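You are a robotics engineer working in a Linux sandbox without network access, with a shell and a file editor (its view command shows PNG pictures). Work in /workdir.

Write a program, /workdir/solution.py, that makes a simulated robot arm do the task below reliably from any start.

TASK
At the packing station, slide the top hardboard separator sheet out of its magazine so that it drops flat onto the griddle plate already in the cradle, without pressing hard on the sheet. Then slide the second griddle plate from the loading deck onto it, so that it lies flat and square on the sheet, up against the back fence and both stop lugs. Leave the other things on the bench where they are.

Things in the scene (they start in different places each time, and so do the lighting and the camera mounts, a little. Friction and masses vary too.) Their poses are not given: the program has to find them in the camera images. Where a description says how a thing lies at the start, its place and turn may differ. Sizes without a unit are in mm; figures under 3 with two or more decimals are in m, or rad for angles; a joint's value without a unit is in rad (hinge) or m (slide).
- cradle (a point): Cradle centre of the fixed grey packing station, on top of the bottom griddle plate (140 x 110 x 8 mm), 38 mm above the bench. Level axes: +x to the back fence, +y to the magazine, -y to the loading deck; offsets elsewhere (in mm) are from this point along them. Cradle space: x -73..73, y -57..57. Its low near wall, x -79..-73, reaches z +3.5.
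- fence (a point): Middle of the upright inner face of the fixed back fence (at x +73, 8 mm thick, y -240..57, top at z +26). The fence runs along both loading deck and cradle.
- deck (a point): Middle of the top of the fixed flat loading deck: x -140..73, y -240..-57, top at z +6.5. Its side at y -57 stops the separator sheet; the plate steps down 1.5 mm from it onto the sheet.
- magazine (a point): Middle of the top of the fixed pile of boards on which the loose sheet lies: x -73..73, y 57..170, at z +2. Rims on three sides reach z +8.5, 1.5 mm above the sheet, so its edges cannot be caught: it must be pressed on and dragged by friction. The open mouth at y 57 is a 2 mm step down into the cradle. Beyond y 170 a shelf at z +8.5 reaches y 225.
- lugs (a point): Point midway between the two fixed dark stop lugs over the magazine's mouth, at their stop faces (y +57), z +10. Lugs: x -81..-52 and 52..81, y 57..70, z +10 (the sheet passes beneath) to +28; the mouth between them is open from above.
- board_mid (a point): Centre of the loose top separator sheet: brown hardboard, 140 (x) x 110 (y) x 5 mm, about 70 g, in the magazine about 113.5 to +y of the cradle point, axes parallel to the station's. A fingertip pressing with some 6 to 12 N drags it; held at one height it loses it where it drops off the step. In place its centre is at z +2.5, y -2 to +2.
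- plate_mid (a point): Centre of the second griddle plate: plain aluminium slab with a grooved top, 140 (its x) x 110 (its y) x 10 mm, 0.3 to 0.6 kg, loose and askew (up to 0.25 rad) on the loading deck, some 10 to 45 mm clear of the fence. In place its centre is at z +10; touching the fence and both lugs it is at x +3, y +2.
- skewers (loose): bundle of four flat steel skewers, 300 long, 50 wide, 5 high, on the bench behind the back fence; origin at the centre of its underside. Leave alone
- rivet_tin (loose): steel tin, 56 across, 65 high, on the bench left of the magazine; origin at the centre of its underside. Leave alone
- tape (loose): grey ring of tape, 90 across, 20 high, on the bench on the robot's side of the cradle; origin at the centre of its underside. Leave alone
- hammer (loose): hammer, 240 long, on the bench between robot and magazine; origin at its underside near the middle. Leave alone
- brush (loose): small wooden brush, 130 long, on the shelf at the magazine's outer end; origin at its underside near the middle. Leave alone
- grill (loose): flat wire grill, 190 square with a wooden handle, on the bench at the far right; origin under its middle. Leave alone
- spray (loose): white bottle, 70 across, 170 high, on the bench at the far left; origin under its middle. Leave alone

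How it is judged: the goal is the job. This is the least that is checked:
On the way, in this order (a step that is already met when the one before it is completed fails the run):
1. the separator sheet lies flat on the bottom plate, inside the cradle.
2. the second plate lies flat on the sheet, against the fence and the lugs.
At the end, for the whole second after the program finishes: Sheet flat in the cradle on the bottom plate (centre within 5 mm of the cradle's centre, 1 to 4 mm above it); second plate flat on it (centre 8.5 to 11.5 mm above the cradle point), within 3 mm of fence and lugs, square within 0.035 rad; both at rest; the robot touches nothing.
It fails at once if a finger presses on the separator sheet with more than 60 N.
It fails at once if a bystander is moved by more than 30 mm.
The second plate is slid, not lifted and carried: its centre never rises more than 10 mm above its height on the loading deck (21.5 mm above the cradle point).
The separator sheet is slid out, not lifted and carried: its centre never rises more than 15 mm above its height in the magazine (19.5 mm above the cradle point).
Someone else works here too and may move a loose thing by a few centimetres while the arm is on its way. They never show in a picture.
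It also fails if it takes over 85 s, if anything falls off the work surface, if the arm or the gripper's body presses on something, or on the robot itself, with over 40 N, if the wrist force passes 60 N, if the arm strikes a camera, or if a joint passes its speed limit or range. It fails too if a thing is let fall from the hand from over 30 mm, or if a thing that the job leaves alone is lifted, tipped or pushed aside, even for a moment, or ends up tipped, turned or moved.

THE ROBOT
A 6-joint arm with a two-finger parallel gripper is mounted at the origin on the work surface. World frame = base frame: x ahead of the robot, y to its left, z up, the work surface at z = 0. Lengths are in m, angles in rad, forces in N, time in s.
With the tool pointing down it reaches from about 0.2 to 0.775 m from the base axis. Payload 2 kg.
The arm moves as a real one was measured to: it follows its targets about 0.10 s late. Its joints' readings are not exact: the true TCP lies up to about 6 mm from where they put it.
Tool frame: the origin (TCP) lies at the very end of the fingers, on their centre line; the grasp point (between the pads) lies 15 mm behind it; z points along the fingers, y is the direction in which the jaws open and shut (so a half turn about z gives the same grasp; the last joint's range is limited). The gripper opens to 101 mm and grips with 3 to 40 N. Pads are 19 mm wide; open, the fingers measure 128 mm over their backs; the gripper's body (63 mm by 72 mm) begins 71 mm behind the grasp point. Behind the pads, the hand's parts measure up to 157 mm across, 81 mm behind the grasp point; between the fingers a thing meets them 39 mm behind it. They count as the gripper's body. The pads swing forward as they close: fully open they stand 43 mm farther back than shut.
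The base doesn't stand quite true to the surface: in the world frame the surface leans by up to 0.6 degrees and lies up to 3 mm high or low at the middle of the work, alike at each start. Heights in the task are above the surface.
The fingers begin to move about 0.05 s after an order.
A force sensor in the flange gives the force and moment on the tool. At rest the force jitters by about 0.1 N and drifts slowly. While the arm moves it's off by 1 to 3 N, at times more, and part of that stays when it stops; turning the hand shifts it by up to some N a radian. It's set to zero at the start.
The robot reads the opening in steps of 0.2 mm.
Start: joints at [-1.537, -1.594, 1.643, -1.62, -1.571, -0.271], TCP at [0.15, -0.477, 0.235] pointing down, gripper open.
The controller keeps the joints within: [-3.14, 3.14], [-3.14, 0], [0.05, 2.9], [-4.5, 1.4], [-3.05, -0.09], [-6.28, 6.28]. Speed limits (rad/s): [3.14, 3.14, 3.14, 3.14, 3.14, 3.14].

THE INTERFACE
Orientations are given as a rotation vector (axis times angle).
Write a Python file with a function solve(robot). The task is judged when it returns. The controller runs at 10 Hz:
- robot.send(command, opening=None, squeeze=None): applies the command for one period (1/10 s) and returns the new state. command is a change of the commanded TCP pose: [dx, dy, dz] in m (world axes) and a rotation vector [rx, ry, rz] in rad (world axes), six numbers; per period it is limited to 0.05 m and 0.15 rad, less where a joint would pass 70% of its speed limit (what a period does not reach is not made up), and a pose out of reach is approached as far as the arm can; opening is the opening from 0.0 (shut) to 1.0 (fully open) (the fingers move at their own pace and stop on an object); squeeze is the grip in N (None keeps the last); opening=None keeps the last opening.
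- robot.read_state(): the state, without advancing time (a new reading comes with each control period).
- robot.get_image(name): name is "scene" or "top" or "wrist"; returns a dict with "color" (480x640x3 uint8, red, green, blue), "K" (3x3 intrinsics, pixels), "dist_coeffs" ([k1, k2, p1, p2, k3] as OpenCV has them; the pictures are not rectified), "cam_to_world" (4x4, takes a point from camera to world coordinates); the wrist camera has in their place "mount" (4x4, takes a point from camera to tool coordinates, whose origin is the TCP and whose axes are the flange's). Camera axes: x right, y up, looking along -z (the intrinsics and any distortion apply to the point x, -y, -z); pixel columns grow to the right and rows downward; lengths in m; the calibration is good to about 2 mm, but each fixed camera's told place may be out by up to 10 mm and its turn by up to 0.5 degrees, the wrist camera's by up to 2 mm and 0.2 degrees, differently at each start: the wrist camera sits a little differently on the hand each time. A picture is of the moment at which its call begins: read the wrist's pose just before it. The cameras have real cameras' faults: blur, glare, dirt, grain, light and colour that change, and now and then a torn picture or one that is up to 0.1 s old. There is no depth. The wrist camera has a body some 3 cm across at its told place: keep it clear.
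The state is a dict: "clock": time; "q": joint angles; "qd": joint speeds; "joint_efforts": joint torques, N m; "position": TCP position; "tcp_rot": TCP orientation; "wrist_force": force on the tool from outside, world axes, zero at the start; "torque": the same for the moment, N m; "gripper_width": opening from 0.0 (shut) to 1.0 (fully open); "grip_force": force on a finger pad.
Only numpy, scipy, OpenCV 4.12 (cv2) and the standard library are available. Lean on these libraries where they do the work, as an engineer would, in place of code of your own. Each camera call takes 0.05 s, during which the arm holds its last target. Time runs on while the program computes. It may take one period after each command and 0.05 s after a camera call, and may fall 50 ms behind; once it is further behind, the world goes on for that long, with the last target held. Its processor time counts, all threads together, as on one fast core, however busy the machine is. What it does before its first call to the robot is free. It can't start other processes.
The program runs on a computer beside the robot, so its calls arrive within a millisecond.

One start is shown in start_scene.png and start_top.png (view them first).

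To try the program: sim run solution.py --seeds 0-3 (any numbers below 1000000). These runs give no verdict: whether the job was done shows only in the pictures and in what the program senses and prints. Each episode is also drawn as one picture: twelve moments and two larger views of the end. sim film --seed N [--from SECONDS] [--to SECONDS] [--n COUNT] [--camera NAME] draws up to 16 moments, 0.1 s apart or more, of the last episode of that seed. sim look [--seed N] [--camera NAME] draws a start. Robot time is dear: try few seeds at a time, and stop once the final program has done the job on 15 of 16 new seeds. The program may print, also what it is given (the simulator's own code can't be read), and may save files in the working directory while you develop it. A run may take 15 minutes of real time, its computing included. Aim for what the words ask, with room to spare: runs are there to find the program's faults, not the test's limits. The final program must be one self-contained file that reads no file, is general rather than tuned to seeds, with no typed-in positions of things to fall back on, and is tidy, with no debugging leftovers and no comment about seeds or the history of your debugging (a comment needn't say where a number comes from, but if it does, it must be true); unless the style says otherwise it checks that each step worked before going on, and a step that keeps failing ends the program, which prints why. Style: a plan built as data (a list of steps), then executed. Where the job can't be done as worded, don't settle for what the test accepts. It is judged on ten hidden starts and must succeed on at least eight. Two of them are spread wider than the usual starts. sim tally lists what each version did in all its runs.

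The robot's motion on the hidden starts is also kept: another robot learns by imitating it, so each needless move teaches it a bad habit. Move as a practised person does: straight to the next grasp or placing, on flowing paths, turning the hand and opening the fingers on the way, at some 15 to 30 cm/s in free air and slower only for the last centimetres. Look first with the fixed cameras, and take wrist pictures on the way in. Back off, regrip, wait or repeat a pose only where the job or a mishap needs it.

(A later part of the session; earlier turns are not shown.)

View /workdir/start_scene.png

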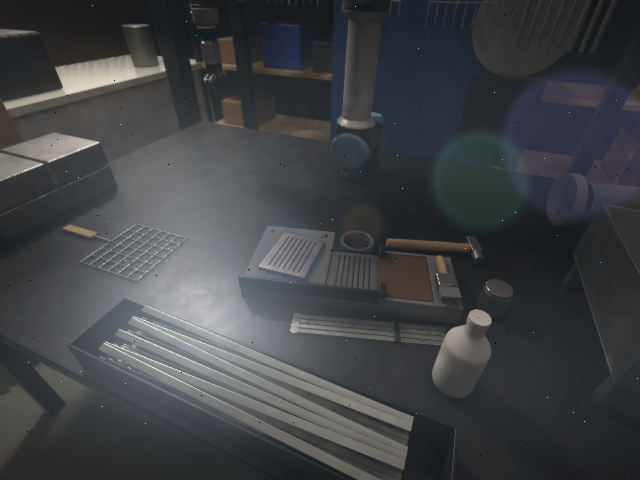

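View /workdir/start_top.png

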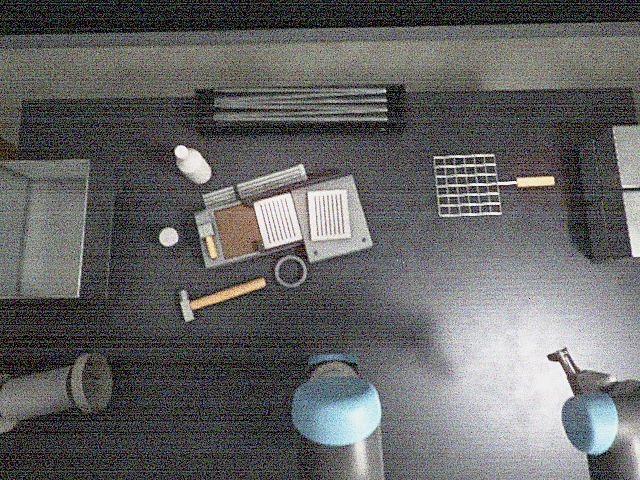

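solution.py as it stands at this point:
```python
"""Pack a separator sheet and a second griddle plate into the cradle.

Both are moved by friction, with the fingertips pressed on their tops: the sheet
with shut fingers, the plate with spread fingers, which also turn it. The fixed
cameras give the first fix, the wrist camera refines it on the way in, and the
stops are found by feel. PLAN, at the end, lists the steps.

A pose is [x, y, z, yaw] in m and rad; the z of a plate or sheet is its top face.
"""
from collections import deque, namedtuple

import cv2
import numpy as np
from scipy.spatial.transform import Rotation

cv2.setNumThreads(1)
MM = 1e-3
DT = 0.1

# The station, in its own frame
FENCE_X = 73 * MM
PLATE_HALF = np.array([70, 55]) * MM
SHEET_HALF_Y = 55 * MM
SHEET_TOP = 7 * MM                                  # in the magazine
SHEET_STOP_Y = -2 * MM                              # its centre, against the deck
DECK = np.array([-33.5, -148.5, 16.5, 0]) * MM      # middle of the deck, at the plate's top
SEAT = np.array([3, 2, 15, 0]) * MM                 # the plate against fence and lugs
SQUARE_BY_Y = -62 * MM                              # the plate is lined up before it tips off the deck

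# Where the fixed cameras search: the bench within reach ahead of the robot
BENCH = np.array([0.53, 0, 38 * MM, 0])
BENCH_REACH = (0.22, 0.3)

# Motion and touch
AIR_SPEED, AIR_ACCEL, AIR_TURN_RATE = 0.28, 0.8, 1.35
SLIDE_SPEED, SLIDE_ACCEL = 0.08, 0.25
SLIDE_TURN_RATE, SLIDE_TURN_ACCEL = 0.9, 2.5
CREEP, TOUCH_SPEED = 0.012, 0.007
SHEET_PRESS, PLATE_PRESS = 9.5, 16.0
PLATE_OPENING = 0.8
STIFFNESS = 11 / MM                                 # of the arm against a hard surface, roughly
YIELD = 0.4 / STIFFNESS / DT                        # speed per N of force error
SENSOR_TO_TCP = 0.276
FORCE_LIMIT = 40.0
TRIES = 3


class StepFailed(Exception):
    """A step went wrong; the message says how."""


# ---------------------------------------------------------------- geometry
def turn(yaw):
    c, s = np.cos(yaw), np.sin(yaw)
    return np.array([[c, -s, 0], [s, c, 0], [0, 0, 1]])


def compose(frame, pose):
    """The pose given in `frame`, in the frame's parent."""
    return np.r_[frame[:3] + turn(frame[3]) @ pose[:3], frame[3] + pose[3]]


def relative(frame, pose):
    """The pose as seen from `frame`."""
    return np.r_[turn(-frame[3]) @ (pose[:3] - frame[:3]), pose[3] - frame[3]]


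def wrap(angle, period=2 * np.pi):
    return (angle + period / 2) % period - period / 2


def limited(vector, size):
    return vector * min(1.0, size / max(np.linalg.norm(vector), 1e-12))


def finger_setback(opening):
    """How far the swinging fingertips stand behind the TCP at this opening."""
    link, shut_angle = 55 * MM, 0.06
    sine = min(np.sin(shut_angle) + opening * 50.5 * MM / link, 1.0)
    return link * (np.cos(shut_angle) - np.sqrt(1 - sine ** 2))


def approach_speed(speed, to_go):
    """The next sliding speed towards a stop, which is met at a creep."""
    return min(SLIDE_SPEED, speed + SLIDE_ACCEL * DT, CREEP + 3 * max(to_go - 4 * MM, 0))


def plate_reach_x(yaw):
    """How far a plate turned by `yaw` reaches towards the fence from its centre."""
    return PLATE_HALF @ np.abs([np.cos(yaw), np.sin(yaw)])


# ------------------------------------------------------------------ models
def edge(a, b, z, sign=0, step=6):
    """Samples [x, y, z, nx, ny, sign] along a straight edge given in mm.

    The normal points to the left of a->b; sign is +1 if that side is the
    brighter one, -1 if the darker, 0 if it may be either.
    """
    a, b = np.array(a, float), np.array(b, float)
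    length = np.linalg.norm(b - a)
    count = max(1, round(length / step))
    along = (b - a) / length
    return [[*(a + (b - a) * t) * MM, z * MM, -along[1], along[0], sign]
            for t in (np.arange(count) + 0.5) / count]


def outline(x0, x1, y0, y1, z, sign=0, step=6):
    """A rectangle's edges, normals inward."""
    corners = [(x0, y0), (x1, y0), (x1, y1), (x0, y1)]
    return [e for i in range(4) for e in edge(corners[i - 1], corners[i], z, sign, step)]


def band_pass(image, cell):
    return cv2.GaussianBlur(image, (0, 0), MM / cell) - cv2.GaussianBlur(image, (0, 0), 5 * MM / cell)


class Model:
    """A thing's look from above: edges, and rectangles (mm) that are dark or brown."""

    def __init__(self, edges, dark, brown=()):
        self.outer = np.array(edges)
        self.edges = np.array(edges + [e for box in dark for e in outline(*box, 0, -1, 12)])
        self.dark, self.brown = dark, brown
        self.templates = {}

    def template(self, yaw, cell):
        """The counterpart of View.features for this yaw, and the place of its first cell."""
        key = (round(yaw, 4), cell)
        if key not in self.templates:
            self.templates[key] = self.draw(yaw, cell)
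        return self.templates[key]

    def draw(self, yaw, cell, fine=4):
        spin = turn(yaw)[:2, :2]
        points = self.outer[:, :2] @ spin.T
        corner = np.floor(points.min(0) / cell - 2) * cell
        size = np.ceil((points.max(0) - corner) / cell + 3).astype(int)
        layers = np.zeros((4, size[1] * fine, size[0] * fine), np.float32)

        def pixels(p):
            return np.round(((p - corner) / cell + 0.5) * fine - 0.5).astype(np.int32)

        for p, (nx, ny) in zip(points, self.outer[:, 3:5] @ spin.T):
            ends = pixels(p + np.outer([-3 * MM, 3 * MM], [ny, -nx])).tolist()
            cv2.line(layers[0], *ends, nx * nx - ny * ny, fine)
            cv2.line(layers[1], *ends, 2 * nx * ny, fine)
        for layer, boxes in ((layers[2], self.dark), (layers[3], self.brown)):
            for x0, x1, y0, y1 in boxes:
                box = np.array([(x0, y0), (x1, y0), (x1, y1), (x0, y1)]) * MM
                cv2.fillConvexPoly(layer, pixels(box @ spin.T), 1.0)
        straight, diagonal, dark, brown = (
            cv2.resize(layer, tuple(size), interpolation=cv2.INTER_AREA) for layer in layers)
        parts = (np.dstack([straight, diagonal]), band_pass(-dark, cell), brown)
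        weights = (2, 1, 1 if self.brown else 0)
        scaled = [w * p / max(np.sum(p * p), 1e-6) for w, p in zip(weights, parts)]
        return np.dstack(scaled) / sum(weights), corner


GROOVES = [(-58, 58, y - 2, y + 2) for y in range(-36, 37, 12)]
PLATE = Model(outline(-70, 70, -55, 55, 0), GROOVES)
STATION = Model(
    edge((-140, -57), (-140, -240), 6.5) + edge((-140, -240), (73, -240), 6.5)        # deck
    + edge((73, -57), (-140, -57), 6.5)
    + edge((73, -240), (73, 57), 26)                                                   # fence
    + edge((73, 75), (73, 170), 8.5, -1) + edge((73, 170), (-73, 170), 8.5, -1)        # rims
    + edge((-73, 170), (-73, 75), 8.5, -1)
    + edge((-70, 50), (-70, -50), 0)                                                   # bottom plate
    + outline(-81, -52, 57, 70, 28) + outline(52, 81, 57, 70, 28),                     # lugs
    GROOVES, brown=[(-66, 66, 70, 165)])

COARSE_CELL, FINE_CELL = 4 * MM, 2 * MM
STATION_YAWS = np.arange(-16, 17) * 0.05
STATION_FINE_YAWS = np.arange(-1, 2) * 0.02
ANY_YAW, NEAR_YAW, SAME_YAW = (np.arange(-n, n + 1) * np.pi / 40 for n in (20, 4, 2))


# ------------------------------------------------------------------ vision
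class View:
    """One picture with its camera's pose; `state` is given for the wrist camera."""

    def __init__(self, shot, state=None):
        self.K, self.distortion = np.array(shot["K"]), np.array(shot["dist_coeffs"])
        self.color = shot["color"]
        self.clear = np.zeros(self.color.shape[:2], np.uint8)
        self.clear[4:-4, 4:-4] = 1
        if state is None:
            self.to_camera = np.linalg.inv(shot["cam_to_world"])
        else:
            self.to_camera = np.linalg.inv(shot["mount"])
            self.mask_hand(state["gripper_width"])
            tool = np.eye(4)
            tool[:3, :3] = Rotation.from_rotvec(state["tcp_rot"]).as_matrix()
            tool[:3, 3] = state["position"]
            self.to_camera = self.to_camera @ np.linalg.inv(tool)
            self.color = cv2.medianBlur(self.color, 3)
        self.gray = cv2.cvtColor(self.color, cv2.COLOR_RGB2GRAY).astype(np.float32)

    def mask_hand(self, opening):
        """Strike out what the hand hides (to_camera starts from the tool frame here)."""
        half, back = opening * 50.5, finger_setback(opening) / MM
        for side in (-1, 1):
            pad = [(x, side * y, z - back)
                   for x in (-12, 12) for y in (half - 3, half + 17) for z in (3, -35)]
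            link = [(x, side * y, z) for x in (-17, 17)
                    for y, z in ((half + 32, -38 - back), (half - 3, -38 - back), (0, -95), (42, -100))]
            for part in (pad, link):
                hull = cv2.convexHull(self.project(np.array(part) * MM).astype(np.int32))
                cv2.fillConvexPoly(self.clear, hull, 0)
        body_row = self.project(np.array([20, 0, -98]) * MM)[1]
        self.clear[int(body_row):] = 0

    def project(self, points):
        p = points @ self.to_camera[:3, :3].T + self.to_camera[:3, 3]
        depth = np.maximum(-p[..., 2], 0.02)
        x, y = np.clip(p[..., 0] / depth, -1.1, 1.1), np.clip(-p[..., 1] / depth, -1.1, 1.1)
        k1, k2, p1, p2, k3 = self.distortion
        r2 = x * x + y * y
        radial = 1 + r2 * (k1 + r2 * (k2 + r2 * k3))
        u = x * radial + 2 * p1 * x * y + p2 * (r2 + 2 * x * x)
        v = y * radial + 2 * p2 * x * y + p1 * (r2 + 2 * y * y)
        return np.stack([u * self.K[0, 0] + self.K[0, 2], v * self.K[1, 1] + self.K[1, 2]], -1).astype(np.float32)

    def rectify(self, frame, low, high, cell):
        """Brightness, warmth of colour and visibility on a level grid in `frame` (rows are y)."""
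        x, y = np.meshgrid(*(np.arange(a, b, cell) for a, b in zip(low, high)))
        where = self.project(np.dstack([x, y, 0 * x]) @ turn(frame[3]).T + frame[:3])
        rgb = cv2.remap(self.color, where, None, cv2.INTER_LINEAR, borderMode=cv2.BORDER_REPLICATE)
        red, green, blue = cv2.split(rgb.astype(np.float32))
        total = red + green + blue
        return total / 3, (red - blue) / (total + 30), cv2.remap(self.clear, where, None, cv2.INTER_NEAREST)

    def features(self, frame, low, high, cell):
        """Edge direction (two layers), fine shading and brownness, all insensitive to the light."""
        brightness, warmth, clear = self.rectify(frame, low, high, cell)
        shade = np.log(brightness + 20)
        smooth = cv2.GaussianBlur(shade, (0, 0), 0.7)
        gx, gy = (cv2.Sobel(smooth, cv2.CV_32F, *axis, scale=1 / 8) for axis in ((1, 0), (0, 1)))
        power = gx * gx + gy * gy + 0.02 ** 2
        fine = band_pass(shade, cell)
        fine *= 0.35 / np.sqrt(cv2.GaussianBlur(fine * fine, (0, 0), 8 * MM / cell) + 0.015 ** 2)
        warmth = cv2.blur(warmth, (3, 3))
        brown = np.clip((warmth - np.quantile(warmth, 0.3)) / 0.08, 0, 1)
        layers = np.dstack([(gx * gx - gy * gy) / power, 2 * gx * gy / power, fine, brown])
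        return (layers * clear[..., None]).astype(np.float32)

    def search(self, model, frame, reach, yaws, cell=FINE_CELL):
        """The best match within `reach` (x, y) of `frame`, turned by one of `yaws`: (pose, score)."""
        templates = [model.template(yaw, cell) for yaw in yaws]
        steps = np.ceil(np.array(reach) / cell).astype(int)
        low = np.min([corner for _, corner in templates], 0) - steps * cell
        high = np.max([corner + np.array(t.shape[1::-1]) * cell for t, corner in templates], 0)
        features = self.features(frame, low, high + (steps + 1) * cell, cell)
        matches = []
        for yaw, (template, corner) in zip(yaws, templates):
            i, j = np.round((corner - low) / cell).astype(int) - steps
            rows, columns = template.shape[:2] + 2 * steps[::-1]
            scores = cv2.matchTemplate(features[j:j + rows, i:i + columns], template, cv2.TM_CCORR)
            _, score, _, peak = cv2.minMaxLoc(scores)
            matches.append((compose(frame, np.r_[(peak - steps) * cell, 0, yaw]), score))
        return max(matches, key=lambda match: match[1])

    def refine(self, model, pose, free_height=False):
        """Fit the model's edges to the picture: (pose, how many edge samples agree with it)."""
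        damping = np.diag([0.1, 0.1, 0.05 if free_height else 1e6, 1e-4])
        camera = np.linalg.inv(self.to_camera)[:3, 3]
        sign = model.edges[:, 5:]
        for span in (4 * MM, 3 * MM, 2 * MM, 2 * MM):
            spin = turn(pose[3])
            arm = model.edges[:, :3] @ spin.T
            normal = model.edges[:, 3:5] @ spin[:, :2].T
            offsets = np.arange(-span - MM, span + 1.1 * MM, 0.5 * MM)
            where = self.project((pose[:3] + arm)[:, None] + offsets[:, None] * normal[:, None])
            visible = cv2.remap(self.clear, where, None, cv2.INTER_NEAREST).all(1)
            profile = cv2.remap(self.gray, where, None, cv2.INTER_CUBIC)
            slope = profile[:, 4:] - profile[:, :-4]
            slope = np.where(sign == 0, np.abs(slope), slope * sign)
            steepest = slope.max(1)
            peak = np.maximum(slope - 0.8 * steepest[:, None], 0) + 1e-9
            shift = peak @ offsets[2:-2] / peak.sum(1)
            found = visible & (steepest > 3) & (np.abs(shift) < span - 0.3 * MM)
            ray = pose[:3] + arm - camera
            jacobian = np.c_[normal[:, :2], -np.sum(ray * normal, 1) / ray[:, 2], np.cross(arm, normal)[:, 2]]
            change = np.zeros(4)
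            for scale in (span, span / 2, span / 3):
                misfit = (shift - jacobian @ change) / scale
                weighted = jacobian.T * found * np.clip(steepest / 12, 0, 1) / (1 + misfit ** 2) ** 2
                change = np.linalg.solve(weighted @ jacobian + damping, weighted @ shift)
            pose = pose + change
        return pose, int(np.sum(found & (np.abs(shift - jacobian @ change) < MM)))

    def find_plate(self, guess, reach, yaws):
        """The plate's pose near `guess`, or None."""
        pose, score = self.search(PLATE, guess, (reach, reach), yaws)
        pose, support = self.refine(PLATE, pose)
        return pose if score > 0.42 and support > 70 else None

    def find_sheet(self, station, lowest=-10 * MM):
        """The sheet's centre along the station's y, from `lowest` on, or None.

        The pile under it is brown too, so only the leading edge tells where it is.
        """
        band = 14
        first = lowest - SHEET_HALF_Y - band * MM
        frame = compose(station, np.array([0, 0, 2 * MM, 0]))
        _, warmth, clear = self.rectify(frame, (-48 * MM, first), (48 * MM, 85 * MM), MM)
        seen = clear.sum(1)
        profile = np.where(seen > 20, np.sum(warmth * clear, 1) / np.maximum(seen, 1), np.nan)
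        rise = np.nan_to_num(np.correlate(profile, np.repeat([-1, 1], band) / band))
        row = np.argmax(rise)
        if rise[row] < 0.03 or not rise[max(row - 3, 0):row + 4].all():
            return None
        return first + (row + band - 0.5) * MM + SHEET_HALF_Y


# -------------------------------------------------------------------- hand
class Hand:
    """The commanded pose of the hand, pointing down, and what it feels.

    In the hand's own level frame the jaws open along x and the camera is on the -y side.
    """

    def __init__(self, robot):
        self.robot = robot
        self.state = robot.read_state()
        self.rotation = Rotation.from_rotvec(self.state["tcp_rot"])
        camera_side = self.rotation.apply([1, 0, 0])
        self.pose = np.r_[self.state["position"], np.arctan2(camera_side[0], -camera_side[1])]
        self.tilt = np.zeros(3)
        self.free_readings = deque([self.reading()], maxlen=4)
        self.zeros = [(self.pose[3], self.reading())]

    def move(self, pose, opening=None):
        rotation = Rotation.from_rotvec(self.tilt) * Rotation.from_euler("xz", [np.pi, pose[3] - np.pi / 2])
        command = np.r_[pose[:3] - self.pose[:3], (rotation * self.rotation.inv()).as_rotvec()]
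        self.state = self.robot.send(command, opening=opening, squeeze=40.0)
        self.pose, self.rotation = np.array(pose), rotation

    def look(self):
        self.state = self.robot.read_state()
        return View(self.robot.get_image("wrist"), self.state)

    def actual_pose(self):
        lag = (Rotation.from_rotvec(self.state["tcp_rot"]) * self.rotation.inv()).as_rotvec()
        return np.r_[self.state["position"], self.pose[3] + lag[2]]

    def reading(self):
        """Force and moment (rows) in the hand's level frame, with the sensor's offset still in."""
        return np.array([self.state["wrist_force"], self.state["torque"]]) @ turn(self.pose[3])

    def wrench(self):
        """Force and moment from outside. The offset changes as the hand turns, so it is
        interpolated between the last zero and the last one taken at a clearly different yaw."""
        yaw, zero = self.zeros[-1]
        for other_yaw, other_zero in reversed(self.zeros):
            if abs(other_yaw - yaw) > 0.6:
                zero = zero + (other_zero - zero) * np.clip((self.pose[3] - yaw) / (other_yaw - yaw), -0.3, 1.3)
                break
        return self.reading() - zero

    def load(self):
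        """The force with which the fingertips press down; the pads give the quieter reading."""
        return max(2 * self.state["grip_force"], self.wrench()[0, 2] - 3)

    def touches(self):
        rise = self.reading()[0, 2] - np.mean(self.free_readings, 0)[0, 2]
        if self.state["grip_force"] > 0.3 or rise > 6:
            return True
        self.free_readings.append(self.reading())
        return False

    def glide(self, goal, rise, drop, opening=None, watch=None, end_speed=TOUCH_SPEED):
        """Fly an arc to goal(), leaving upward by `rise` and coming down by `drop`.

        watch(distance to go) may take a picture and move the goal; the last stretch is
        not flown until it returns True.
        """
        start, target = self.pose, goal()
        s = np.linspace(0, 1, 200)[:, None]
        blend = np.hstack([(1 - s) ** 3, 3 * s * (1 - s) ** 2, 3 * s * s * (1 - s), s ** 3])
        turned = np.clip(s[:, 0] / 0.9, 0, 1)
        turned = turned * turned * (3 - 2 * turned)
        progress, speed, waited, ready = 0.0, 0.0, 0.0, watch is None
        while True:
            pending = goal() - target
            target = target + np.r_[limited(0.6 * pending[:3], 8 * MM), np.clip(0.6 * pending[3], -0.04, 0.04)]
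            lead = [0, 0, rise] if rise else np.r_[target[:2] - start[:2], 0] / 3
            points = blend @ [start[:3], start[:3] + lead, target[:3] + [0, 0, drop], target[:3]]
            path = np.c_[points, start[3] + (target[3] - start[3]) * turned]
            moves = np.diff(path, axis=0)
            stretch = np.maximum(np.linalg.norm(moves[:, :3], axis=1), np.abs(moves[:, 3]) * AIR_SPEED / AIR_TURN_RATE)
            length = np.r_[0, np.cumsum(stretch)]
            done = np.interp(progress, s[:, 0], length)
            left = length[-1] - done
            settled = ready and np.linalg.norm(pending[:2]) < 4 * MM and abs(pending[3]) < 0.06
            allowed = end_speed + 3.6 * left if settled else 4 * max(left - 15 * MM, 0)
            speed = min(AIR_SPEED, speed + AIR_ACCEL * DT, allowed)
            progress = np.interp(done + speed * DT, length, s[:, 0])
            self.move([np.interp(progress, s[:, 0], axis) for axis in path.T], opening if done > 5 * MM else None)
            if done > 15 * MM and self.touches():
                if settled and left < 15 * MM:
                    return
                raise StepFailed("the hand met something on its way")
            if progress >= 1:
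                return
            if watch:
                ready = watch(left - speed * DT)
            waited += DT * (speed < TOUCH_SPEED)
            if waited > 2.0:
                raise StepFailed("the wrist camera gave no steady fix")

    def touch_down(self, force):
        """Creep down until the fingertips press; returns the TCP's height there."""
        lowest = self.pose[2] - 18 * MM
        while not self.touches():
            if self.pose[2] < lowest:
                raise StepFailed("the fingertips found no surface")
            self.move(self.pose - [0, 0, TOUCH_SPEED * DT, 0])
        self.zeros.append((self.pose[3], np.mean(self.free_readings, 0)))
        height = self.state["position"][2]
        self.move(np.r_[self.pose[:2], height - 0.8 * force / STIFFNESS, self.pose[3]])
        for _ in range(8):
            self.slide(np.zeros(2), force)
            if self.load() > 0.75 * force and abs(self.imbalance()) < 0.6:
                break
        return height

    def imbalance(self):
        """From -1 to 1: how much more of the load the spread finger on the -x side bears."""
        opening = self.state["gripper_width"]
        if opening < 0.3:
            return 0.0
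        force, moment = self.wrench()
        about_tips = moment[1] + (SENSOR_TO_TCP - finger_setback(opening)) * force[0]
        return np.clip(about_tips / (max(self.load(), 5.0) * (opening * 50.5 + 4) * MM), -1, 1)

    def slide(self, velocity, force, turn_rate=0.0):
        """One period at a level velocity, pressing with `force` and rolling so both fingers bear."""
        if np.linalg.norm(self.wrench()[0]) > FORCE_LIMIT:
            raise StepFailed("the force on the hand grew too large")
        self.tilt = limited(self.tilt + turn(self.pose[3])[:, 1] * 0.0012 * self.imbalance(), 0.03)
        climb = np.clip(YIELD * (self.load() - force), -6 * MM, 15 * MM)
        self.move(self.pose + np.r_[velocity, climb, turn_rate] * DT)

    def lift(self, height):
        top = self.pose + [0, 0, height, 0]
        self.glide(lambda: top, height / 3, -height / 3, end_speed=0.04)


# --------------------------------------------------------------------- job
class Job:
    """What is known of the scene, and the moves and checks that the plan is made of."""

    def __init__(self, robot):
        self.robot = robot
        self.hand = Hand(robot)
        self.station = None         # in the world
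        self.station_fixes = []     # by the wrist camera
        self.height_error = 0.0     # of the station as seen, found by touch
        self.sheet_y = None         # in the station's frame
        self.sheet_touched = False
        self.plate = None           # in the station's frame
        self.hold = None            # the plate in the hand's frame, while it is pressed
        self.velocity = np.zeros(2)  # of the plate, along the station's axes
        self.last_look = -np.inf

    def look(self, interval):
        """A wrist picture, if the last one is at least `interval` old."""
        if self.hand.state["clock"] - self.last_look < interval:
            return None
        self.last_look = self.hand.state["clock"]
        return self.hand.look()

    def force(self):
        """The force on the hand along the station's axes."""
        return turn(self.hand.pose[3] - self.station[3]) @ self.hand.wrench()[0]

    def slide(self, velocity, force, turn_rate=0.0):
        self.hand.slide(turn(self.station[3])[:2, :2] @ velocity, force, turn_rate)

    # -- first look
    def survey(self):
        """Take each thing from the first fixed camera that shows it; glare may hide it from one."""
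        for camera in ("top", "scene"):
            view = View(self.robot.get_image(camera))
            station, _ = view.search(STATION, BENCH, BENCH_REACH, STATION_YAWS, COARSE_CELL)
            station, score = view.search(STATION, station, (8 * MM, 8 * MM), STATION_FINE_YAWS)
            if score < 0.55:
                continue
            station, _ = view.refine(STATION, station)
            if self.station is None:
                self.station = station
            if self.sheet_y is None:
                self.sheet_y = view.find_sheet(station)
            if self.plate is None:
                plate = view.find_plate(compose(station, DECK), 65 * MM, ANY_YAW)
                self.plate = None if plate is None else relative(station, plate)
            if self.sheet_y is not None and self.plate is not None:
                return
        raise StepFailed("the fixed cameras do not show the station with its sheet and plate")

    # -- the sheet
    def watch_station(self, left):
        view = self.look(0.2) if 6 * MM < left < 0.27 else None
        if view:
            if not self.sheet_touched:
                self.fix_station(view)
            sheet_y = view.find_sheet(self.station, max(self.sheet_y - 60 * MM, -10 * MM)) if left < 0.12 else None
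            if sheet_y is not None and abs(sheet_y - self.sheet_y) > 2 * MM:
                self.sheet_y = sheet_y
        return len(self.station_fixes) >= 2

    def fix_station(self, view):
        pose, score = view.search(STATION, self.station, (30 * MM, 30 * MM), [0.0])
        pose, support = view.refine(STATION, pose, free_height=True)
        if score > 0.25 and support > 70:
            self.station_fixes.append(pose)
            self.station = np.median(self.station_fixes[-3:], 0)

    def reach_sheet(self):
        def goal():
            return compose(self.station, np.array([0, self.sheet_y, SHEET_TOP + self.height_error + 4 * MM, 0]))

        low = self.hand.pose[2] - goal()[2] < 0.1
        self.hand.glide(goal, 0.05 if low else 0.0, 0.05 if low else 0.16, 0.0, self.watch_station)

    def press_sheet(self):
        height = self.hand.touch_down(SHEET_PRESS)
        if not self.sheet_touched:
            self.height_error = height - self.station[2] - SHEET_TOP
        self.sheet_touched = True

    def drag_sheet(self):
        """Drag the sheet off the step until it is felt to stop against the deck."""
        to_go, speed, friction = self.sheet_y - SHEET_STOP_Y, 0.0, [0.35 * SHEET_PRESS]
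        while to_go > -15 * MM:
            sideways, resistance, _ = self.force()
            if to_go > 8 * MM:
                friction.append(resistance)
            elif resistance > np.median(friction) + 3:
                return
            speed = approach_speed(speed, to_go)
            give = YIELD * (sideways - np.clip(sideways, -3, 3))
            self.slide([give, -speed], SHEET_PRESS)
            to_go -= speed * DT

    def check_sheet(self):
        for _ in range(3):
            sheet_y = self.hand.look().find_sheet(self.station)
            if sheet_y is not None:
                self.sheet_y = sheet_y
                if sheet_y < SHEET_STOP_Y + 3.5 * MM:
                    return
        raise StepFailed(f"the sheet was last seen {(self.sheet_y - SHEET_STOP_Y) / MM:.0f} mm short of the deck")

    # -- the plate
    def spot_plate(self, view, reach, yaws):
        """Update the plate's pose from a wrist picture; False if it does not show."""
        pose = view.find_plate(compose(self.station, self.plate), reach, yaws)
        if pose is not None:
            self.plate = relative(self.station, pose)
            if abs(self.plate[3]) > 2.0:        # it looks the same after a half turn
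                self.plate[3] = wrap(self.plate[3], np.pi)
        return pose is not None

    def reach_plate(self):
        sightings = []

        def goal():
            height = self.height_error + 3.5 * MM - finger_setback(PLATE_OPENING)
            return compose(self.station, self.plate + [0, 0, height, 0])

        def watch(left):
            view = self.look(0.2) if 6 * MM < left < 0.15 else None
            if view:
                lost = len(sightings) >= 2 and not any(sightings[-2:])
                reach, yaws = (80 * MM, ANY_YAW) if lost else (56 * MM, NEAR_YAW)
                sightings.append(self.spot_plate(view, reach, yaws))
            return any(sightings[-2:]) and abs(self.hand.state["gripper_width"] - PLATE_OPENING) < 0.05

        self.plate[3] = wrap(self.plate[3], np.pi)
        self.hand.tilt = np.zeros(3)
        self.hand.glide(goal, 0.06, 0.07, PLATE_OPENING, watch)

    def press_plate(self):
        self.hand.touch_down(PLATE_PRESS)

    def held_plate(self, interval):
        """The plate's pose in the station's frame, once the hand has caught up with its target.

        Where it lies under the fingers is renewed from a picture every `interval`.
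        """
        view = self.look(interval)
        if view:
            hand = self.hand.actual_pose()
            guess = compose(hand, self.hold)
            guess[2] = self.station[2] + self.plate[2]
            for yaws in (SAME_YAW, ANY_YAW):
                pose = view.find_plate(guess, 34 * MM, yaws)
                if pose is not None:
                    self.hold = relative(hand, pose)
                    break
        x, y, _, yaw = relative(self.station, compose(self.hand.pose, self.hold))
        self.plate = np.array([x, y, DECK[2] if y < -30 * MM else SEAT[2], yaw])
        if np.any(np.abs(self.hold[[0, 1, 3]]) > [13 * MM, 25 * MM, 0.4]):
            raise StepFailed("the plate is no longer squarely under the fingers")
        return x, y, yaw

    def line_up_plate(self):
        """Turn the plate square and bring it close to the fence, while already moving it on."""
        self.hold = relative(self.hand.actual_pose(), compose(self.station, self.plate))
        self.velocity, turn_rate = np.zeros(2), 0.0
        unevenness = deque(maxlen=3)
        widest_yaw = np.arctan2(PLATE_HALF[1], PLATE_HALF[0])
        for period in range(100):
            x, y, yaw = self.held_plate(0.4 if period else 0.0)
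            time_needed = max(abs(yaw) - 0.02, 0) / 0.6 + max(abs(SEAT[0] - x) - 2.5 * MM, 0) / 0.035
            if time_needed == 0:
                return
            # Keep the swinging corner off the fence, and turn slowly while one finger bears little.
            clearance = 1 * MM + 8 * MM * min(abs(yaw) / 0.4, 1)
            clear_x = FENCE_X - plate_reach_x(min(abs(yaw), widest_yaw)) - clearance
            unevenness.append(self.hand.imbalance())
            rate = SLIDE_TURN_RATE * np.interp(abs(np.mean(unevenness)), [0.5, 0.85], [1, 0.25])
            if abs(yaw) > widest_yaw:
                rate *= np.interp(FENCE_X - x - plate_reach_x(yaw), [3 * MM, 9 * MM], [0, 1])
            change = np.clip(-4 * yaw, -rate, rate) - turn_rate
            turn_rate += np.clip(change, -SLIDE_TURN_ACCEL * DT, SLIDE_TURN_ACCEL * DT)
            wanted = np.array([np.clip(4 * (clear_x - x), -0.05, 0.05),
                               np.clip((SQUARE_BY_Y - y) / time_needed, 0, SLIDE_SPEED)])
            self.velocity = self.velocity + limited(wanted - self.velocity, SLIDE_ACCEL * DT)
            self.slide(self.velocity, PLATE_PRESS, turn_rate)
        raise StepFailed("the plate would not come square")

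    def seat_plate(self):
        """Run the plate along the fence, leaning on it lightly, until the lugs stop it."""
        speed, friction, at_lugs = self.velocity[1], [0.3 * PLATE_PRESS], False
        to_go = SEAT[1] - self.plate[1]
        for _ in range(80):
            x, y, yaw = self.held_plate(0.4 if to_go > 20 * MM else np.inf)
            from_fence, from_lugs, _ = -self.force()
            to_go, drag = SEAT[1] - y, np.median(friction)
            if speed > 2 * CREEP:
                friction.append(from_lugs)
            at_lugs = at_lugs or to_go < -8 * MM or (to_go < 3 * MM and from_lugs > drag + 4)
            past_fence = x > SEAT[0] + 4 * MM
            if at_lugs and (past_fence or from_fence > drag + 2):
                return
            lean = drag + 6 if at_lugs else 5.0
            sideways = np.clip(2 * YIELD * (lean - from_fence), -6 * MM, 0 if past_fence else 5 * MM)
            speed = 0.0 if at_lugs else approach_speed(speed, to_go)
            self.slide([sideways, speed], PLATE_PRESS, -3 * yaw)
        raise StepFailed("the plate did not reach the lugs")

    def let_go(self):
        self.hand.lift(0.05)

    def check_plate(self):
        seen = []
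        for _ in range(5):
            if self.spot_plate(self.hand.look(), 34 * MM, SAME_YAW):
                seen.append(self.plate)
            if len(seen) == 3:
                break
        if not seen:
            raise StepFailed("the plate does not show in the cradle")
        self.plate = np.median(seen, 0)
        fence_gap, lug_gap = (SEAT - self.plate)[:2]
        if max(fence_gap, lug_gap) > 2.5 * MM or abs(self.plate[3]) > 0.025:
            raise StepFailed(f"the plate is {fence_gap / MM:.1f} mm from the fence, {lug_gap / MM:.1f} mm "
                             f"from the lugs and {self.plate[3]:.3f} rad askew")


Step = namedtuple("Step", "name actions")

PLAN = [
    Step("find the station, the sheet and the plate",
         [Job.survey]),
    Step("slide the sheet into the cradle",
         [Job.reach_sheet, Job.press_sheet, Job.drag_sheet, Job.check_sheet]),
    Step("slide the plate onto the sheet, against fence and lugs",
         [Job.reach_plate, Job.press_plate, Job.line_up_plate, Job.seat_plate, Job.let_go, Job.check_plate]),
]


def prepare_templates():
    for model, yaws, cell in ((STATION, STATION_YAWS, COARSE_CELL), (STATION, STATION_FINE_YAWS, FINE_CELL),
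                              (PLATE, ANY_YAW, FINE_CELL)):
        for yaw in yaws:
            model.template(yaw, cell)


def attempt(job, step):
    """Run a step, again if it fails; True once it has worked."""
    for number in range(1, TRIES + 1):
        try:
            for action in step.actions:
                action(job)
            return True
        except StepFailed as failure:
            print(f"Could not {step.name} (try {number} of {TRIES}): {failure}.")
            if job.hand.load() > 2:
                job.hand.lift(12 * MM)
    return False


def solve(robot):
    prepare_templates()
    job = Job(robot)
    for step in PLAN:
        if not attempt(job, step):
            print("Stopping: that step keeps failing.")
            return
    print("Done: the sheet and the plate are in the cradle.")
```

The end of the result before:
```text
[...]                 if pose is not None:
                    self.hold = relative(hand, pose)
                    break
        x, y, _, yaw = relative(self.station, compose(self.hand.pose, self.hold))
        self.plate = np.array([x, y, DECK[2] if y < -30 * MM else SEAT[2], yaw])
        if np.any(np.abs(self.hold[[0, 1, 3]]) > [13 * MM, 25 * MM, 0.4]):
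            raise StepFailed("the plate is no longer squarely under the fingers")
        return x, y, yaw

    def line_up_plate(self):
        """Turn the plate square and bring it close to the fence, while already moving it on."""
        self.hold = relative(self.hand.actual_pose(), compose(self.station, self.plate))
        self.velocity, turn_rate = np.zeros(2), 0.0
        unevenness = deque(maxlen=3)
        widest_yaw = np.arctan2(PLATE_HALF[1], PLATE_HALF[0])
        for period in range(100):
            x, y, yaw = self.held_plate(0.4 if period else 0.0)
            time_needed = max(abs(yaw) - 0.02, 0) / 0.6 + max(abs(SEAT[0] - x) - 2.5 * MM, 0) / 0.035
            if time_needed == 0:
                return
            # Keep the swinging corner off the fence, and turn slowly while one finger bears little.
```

```bash
cd /workdir; python3 - <<'E'
s=open('solution.py').read()
def rep(a,b):
    global s
    assert s.count(a)==1,a
    s=s.replace(a,b)
rep('''        pose, score = view.search(STATION, self.station, (30 * MM, 30 * MM), [0.0])
''','''        reach = 30 * MM if self.station_fixes else 46 * MM
        pose, score = view.search(STATION, self.station, (reach, reach), [0.0])
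''')
a=s.index("    def drag_sheet");b=s.index("    # -- the plate")
s=s[:a]+'''    def drag_sheet(self):
        """Drag the sheet off the step until it is felt to stop against the deck."""
        to_go, speed, friction = self.sheet_y - SHEET_STOP_Y, 0.0, [0.35 * SHEET_PRESS]
        self.stop_felt = False
        while to_go > -15 * MM:
            sideways, resistance, _ = self.force()
            if to_go > 8 * MM:
                friction.append(resistance)
            elif resistance > np.median(friction) + 3:
                self.stop_felt = True
                return
            speed = approach_speed(speed, to_go)
            give = YIELD * (sideways - np.clip(sideways, -3, 3))
            self.slide([give, -speed], SHEET_PRESS)
            to_go -= speed * DT
            self.sheet_y = SHEET_STOP_Y + max(to_go, 0)

    def check_sheet(self):
        """The sheet must be seen at the deck or, if glare hides its edge, have been felt to stop there."""
        seen = False
        for _ in range(3):
            sheet_y = self.hand.look().find_sheet(self.station)
            if sheet_y is not None:
                self.sheet_y, seen = sheet_y, True
                if sheet_y < SHEET_STOP_Y + 3.5 * MM:
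                    return
        if seen:
            raise StepFailed(f"the sheet is {(self.sheet_y - SHEET_STOP_Y) / MM:.0f} mm short of the deck")
        if not self.stop_felt:
            raise StepFailed("the sheet was neither seen nor felt to reach the deck")

'''+s[b:]
a=s.index("        self.station = None  ");b=s.index("        self.last_look = -np.inf")
s=s[:a]+'''        self.station = None             # in the world
        self.station_fixes = []         # by the wrist camera
        self.height_error = 0.0         # of the station as seen, found by touch
        self.sheet_y = None             # in the station's frame
        self.sheet_touched = False
        self.stop_felt = False
        self.plate = None               # in the station's frame
        self.hold = None                # the plate in the hand's frame, while it is pressed
        self.velocity = np.zeros(2)     # of the plate, along the station's axes
'''+s[b:]
rep('''        fence_gap, lug_gap = (SEAT - self.plate)[:2]
        if max(fence_gap, lug_gap) > 2.5 * MM or abs(self.plate[3]) > 0.025:
            raise StepFailed(f"the plate is {fence_gap / MM:.1f} mm from the fence, {lug_gap / MM:.1f} mm "
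                             f"from the lugs and {self.plate[3]:.3f} rad askew")
''','''        if max((SEAT - self.plate)[:2]) > 2.5 * MM or abs(self.plate[3]) > 0.025:
            raise StepFailed(self.describe_plate())

    def describe_plate(self):
        fence_gap, lug_gap = (SEAT - self.plate)[:2] / MM
        return (f"the plate is seen {fence_gap:.1f} mm from the fence, {lug_gap:.1f} mm from the lugs "
                f"and {abs(self.plate[3]):.3f} rad askew")
''')
rep('print("Done: the sheet and the plate are in the cradle.")','print(f"Done: the sheet is in the cradle; {job.describe_plate()}.")')
open('solution.py','w').write(s)
E
python3 -m pyflakes solution.py 2>&1 | head; sim run solution.py --seeds 100-107
```

```text
seed 100: ran (15.22 s, 0.17 s of it while the program computed)
  peaks (forces smoothed over 0.04 s; joint_speed as a share of its limit): {'wrist_N': 19.82, 'joint_speed': 0.3}
  printed:
    Done: the sheet is in the cradle; the plate is seen -0.6 mm from the fence, 0.6 mm from the lugs and 0.000 rad askew.
seed 101: ran (17.25 s, 0.2 s of it while the program computed)
  peaks (forces smoothed over 0.04 s; joint_speed as a share of its limit): {'wrist_N': 24.46, 'joint_speed': 0.37}
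  printed:
    Done: the sheet is in the cradle; the plate is seen 0.0 mm from the fence, 1.5 mm from the lugs and 0.001 rad askew.
seed 102: ran (15.06 s, 0.31 s of it while the program computed)
  peaks (forces smoothed over 0.04 s; joint_speed as a share of its limit): {'wrist_N': 25.72, 'joint_speed': 0.32}
  printed:
    Done: the sheet is in the cradle; the plate is seen 0.2 mm from the fence, 1.0 mm from the lugs and 0.002 rad askew.
seed 103: ran (14.42 s, 0.32 s of it while the program computed)
  peaks (forces smoothed over 0.04 s; joint_speed as a share of its limit): {'wrist_N': 23.77, 'joint_speed': 0.26}
  printed:
    Done: the sheet is in the cradle; the plate is seen 0.6 mm from the fence, -0.2 mm from the lugs and 0.007 rad askew.
seed 104: ran (15.32 s, 0.23 s of it while the program computed)
  peaks (forces smoothed over 0.04 s; joint_speed as a share of its limit): {'wrist_N': 20.92, 'joint_speed': 0.31}
  printed:
    Done: the sheet is in the cradle; the plate is seen -0.8 mm from the fence, 1.3 mm from the lugs and 0.001 rad askew.
seed 105: ran (16.27 s, 0.47 s of it while the program computed)
  peaks (forces smoothed over 0.04 s; joint_speed as a share of its limit): {'wrist_N': 23.73, 'joint_speed': 0.28}
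  printed:
    Done: the sheet is in the cradle; the plate is seen 0.1 mm from the fence, 0.7 mm from the lugs and 0.002 rad askew.
seed 106: ran (15.28 s, 0.13 s of it while the program computed)
  peaks (forces smoothed over 0.04 s; joint_speed as a share of its limit): {'wrist_N': 22.93, 'joint_speed': 0.27}
  printed:
    Done: the sheet is in the cradle; the plate is seen 0.3 mm from the fence, -0.3 mm from the lugs and 0.004 rad askew.
seed 107: ran (15.19 s, 0.24 s of it while the program computed)
  peaks (forces smoothed over 0.04 s; joint_speed as a share of its limit): {'wrist_N': 23.72, 'joint_speed': 0.27}
  printed:
    Done: the sheet is in the cradle; the plate is seen 0.5 mm from the fence, -0.1 mm from the lugs and 0.001 rad askew.
seed 100 drawn, picture: /workdir/pics/film_36_100.png
seed 101 drawn, picture: /workdir/pics/film_36_101.png
seed 102 drawn, picture: /workdir/pics/film_36_102.png
seed 103 drawn, picture: /workdir/pics/film_36_103.png
seed 104 drawn, picture: /workdir/pics/film_36_104.png
seed 105 drawn, picture: /workdir/pics/film_36_105.png
seed 106 drawn, picture: /workdir/pics/film_36_106.png
seed 107 drawn, picture: /workdir/pics/film_36_107.png
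8 run
```

```bash
cd /workdir; sim run solution.py --seeds 108-115 | grep -v drawn; sim tally; python3 - <<'E'
import cv2,glob,numpy as np
fs=sorted(glob.glob('pics/film_*_1[01][0-9].png'),key=lambda f:f[-7:])
ims=[cv2.resize(cv2.imread(f)[675:1050,50:550],None,fx=.8,fy=.8,interpolation=cv2.INTER_AREA) for f in fs];print(len(ims))
cv2.imwrite('a.png',np.vstack([np.hstack(ims[k:k+4]) for k in range(0,16,4)]))
E
```

View /workdir/a.png

```text
seed 108: ran (15.18 s, 0.23 s of it while the program computed)
  peaks (forces smoothed over 0.04 s; joint_speed as a share of its limit): {'wrist_N': 22.93, 'joint_speed': 0.31}
  printed:
    Done: the sheet is in the cradle; the plate is seen -0.7 mm from the fence, -0.1 mm from the lugs and 0.004 rad askew.
seed 109: ran (15.05 s, 0.25 s of it while the program computed)
  peaks (forces smoothed over 0.04 s; joint_speed as a share of its limit): {'wrist_N': 22.05, 'joint_speed': 0.28}
  printed:
    Done: the sheet is in the cradle; the plate is seen -0.3 mm from the fence, -0.1 mm from the lugs and 0.001 rad askew.
seed 110: ran (15.62 s, 0.17 s of it while the program computed)
  peaks (forces smoothed over 0.04 s; joint_speed as a share of its limit): {'wrist_N': 24.41, 'joint_speed': 0.28}
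  printed:
    Done: the sheet is in the cradle; the plate is seen -0.2 mm from the fence, 1.7 mm from the lugs and 0.001 rad askew.
seed 111: ran (14.97 s, 0.17 s of it while the program computed)
  peaks (forces smoothed over 0.04 s; joint_speed as a share of its limit): {'wrist_N': 23.47, 'joint_speed': 0.29}
  printed:
    Done: the sheet is in the cradle; the plate is seen 0.4 mm from the fence, -0.0 mm from the lugs and 0.002 rad askew.
seed 112: ran (21.72 s, 0.12 s of it while the program computed)
  peaks (forces smoothed over 0.04 s; joint_speed as a share of its limit): {'wrist_N': 25.14, 'joint_speed': 0.24}
  printed:
    Could not slide the plate onto the sheet, against fence and lugs (try 1 of 3): the plate is seen 9.4 mm from the fence, 1.1 mm from the lugs and 0.000 rad askew.
    Could not slide the plate onto the sheet, against fence and lugs (try 2 of 3): the plate is seen 9.4 mm from the fence, 1.1 mm from the lugs and 0.001 rad askew.
    Could not slide the plate onto the sheet, against fence and lugs (try 3 of 3): the plate is seen 9.4 mm from the fence, 1.1 mm from the lugs and 0.001 rad askew.
    Stopping: that step keeps failing.
seed 113: ran (15.17 s, 0.32 s of it while the program computed)
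  peaks (forces smoothed over 0.04 s; joint_speed as a share of its limit): {'wrist_N': 23.54, 'joint_speed': 0.29}
  printed:
    Done: the sheet is in the cradle; the plate is seen -0.4 mm from the fence, 1.6 mm from the lugs and 0.003 rad askew.
seed 114: ran (15.01 s, 0.26 s of it while the program computed)
  peaks (forces smoothed over 0.04 s; joint_speed as a share of its limit): {'wrist_N': 23.95, 'joint_speed': 0.29}
  printed:
    Done: the sheet is in the cradle; the plate is seen 0.3 mm from the fence, 1.1 mm from the lugs and 0.004 rad askew.
seed 115: ran (15.27 s, 0.47 s of it while the program computed)
  peaks (forces smoothed over 0.04 s; joint_speed as a share of its limit): {'wrist_N': 23.14, 'joint_speed': 0.25}
  printed:
    Done: the sheet is in the cradle; the plate is seen -0.3 mm from the fence, -0.1 mm from the lugs and 0.001 rad askew.
8 run
version 1, probe0.py: 6 runs, on seeds 0-5; peak wrist force 0 N, highest fall 0 mm, largest shift of a thing to be left alone 0 mm
version 2, probe1.py: 2 runs, on seeds 0-1; peak wrist force 3 N, highest fall 0 mm, largest shift of a thing to be left alone 0 mm
version 3, probe2.py: 1 runs, on seeds 2; peak wrist force 39 N, highest fall 0 mm, largest shift of a thing to be left alone 0 mm
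version 4, probe3.py: 2 runs, on seeds 3,5; peak wrist force 17 N, highest fall 0 mm, largest shift of a thing to be left alone 0 mm
version 5, dev.py: 2 runs, on seeds 0,3; peak wrist force 26 N, highest fall 0 mm, largest shift of a thing to be left alone 0 mm
version 6, dev.py: 8 runs, on seeds 4-11; peak wrist force 26 N, highest fall 0 mm, largest shift of a thing to be left alone 0 mm
version 7, dev.py: 2 runs, on seeds 6,9; peak wrist force 22 N, highest fall 0 mm, largest shift of a thing to be left alone 0 mm
version 8, dev.py: 1 runs, on seeds 5; peak wrist force 23 N, highest fall 0 mm, largest shift of a thing to be left alone 0 mm
version 9, dev.py: 2 runs, on seeds 7,9; peak wrist force 21 N, highest fall 0 mm, largest shift of a thing to be left alone 0 mm
version 10, dev.py: 2 runs, on seeds 5,9; peak wrist force 24 N, highest fall 0 mm, largest shift of a thing to be left alone 0 mm
version 11, solution.py as it stands: 16 runs, on seeds 100-115; peak wrist force 26 N, highest fall 0 mm, largest shift of a thing to be left alone 0 mm
16
```

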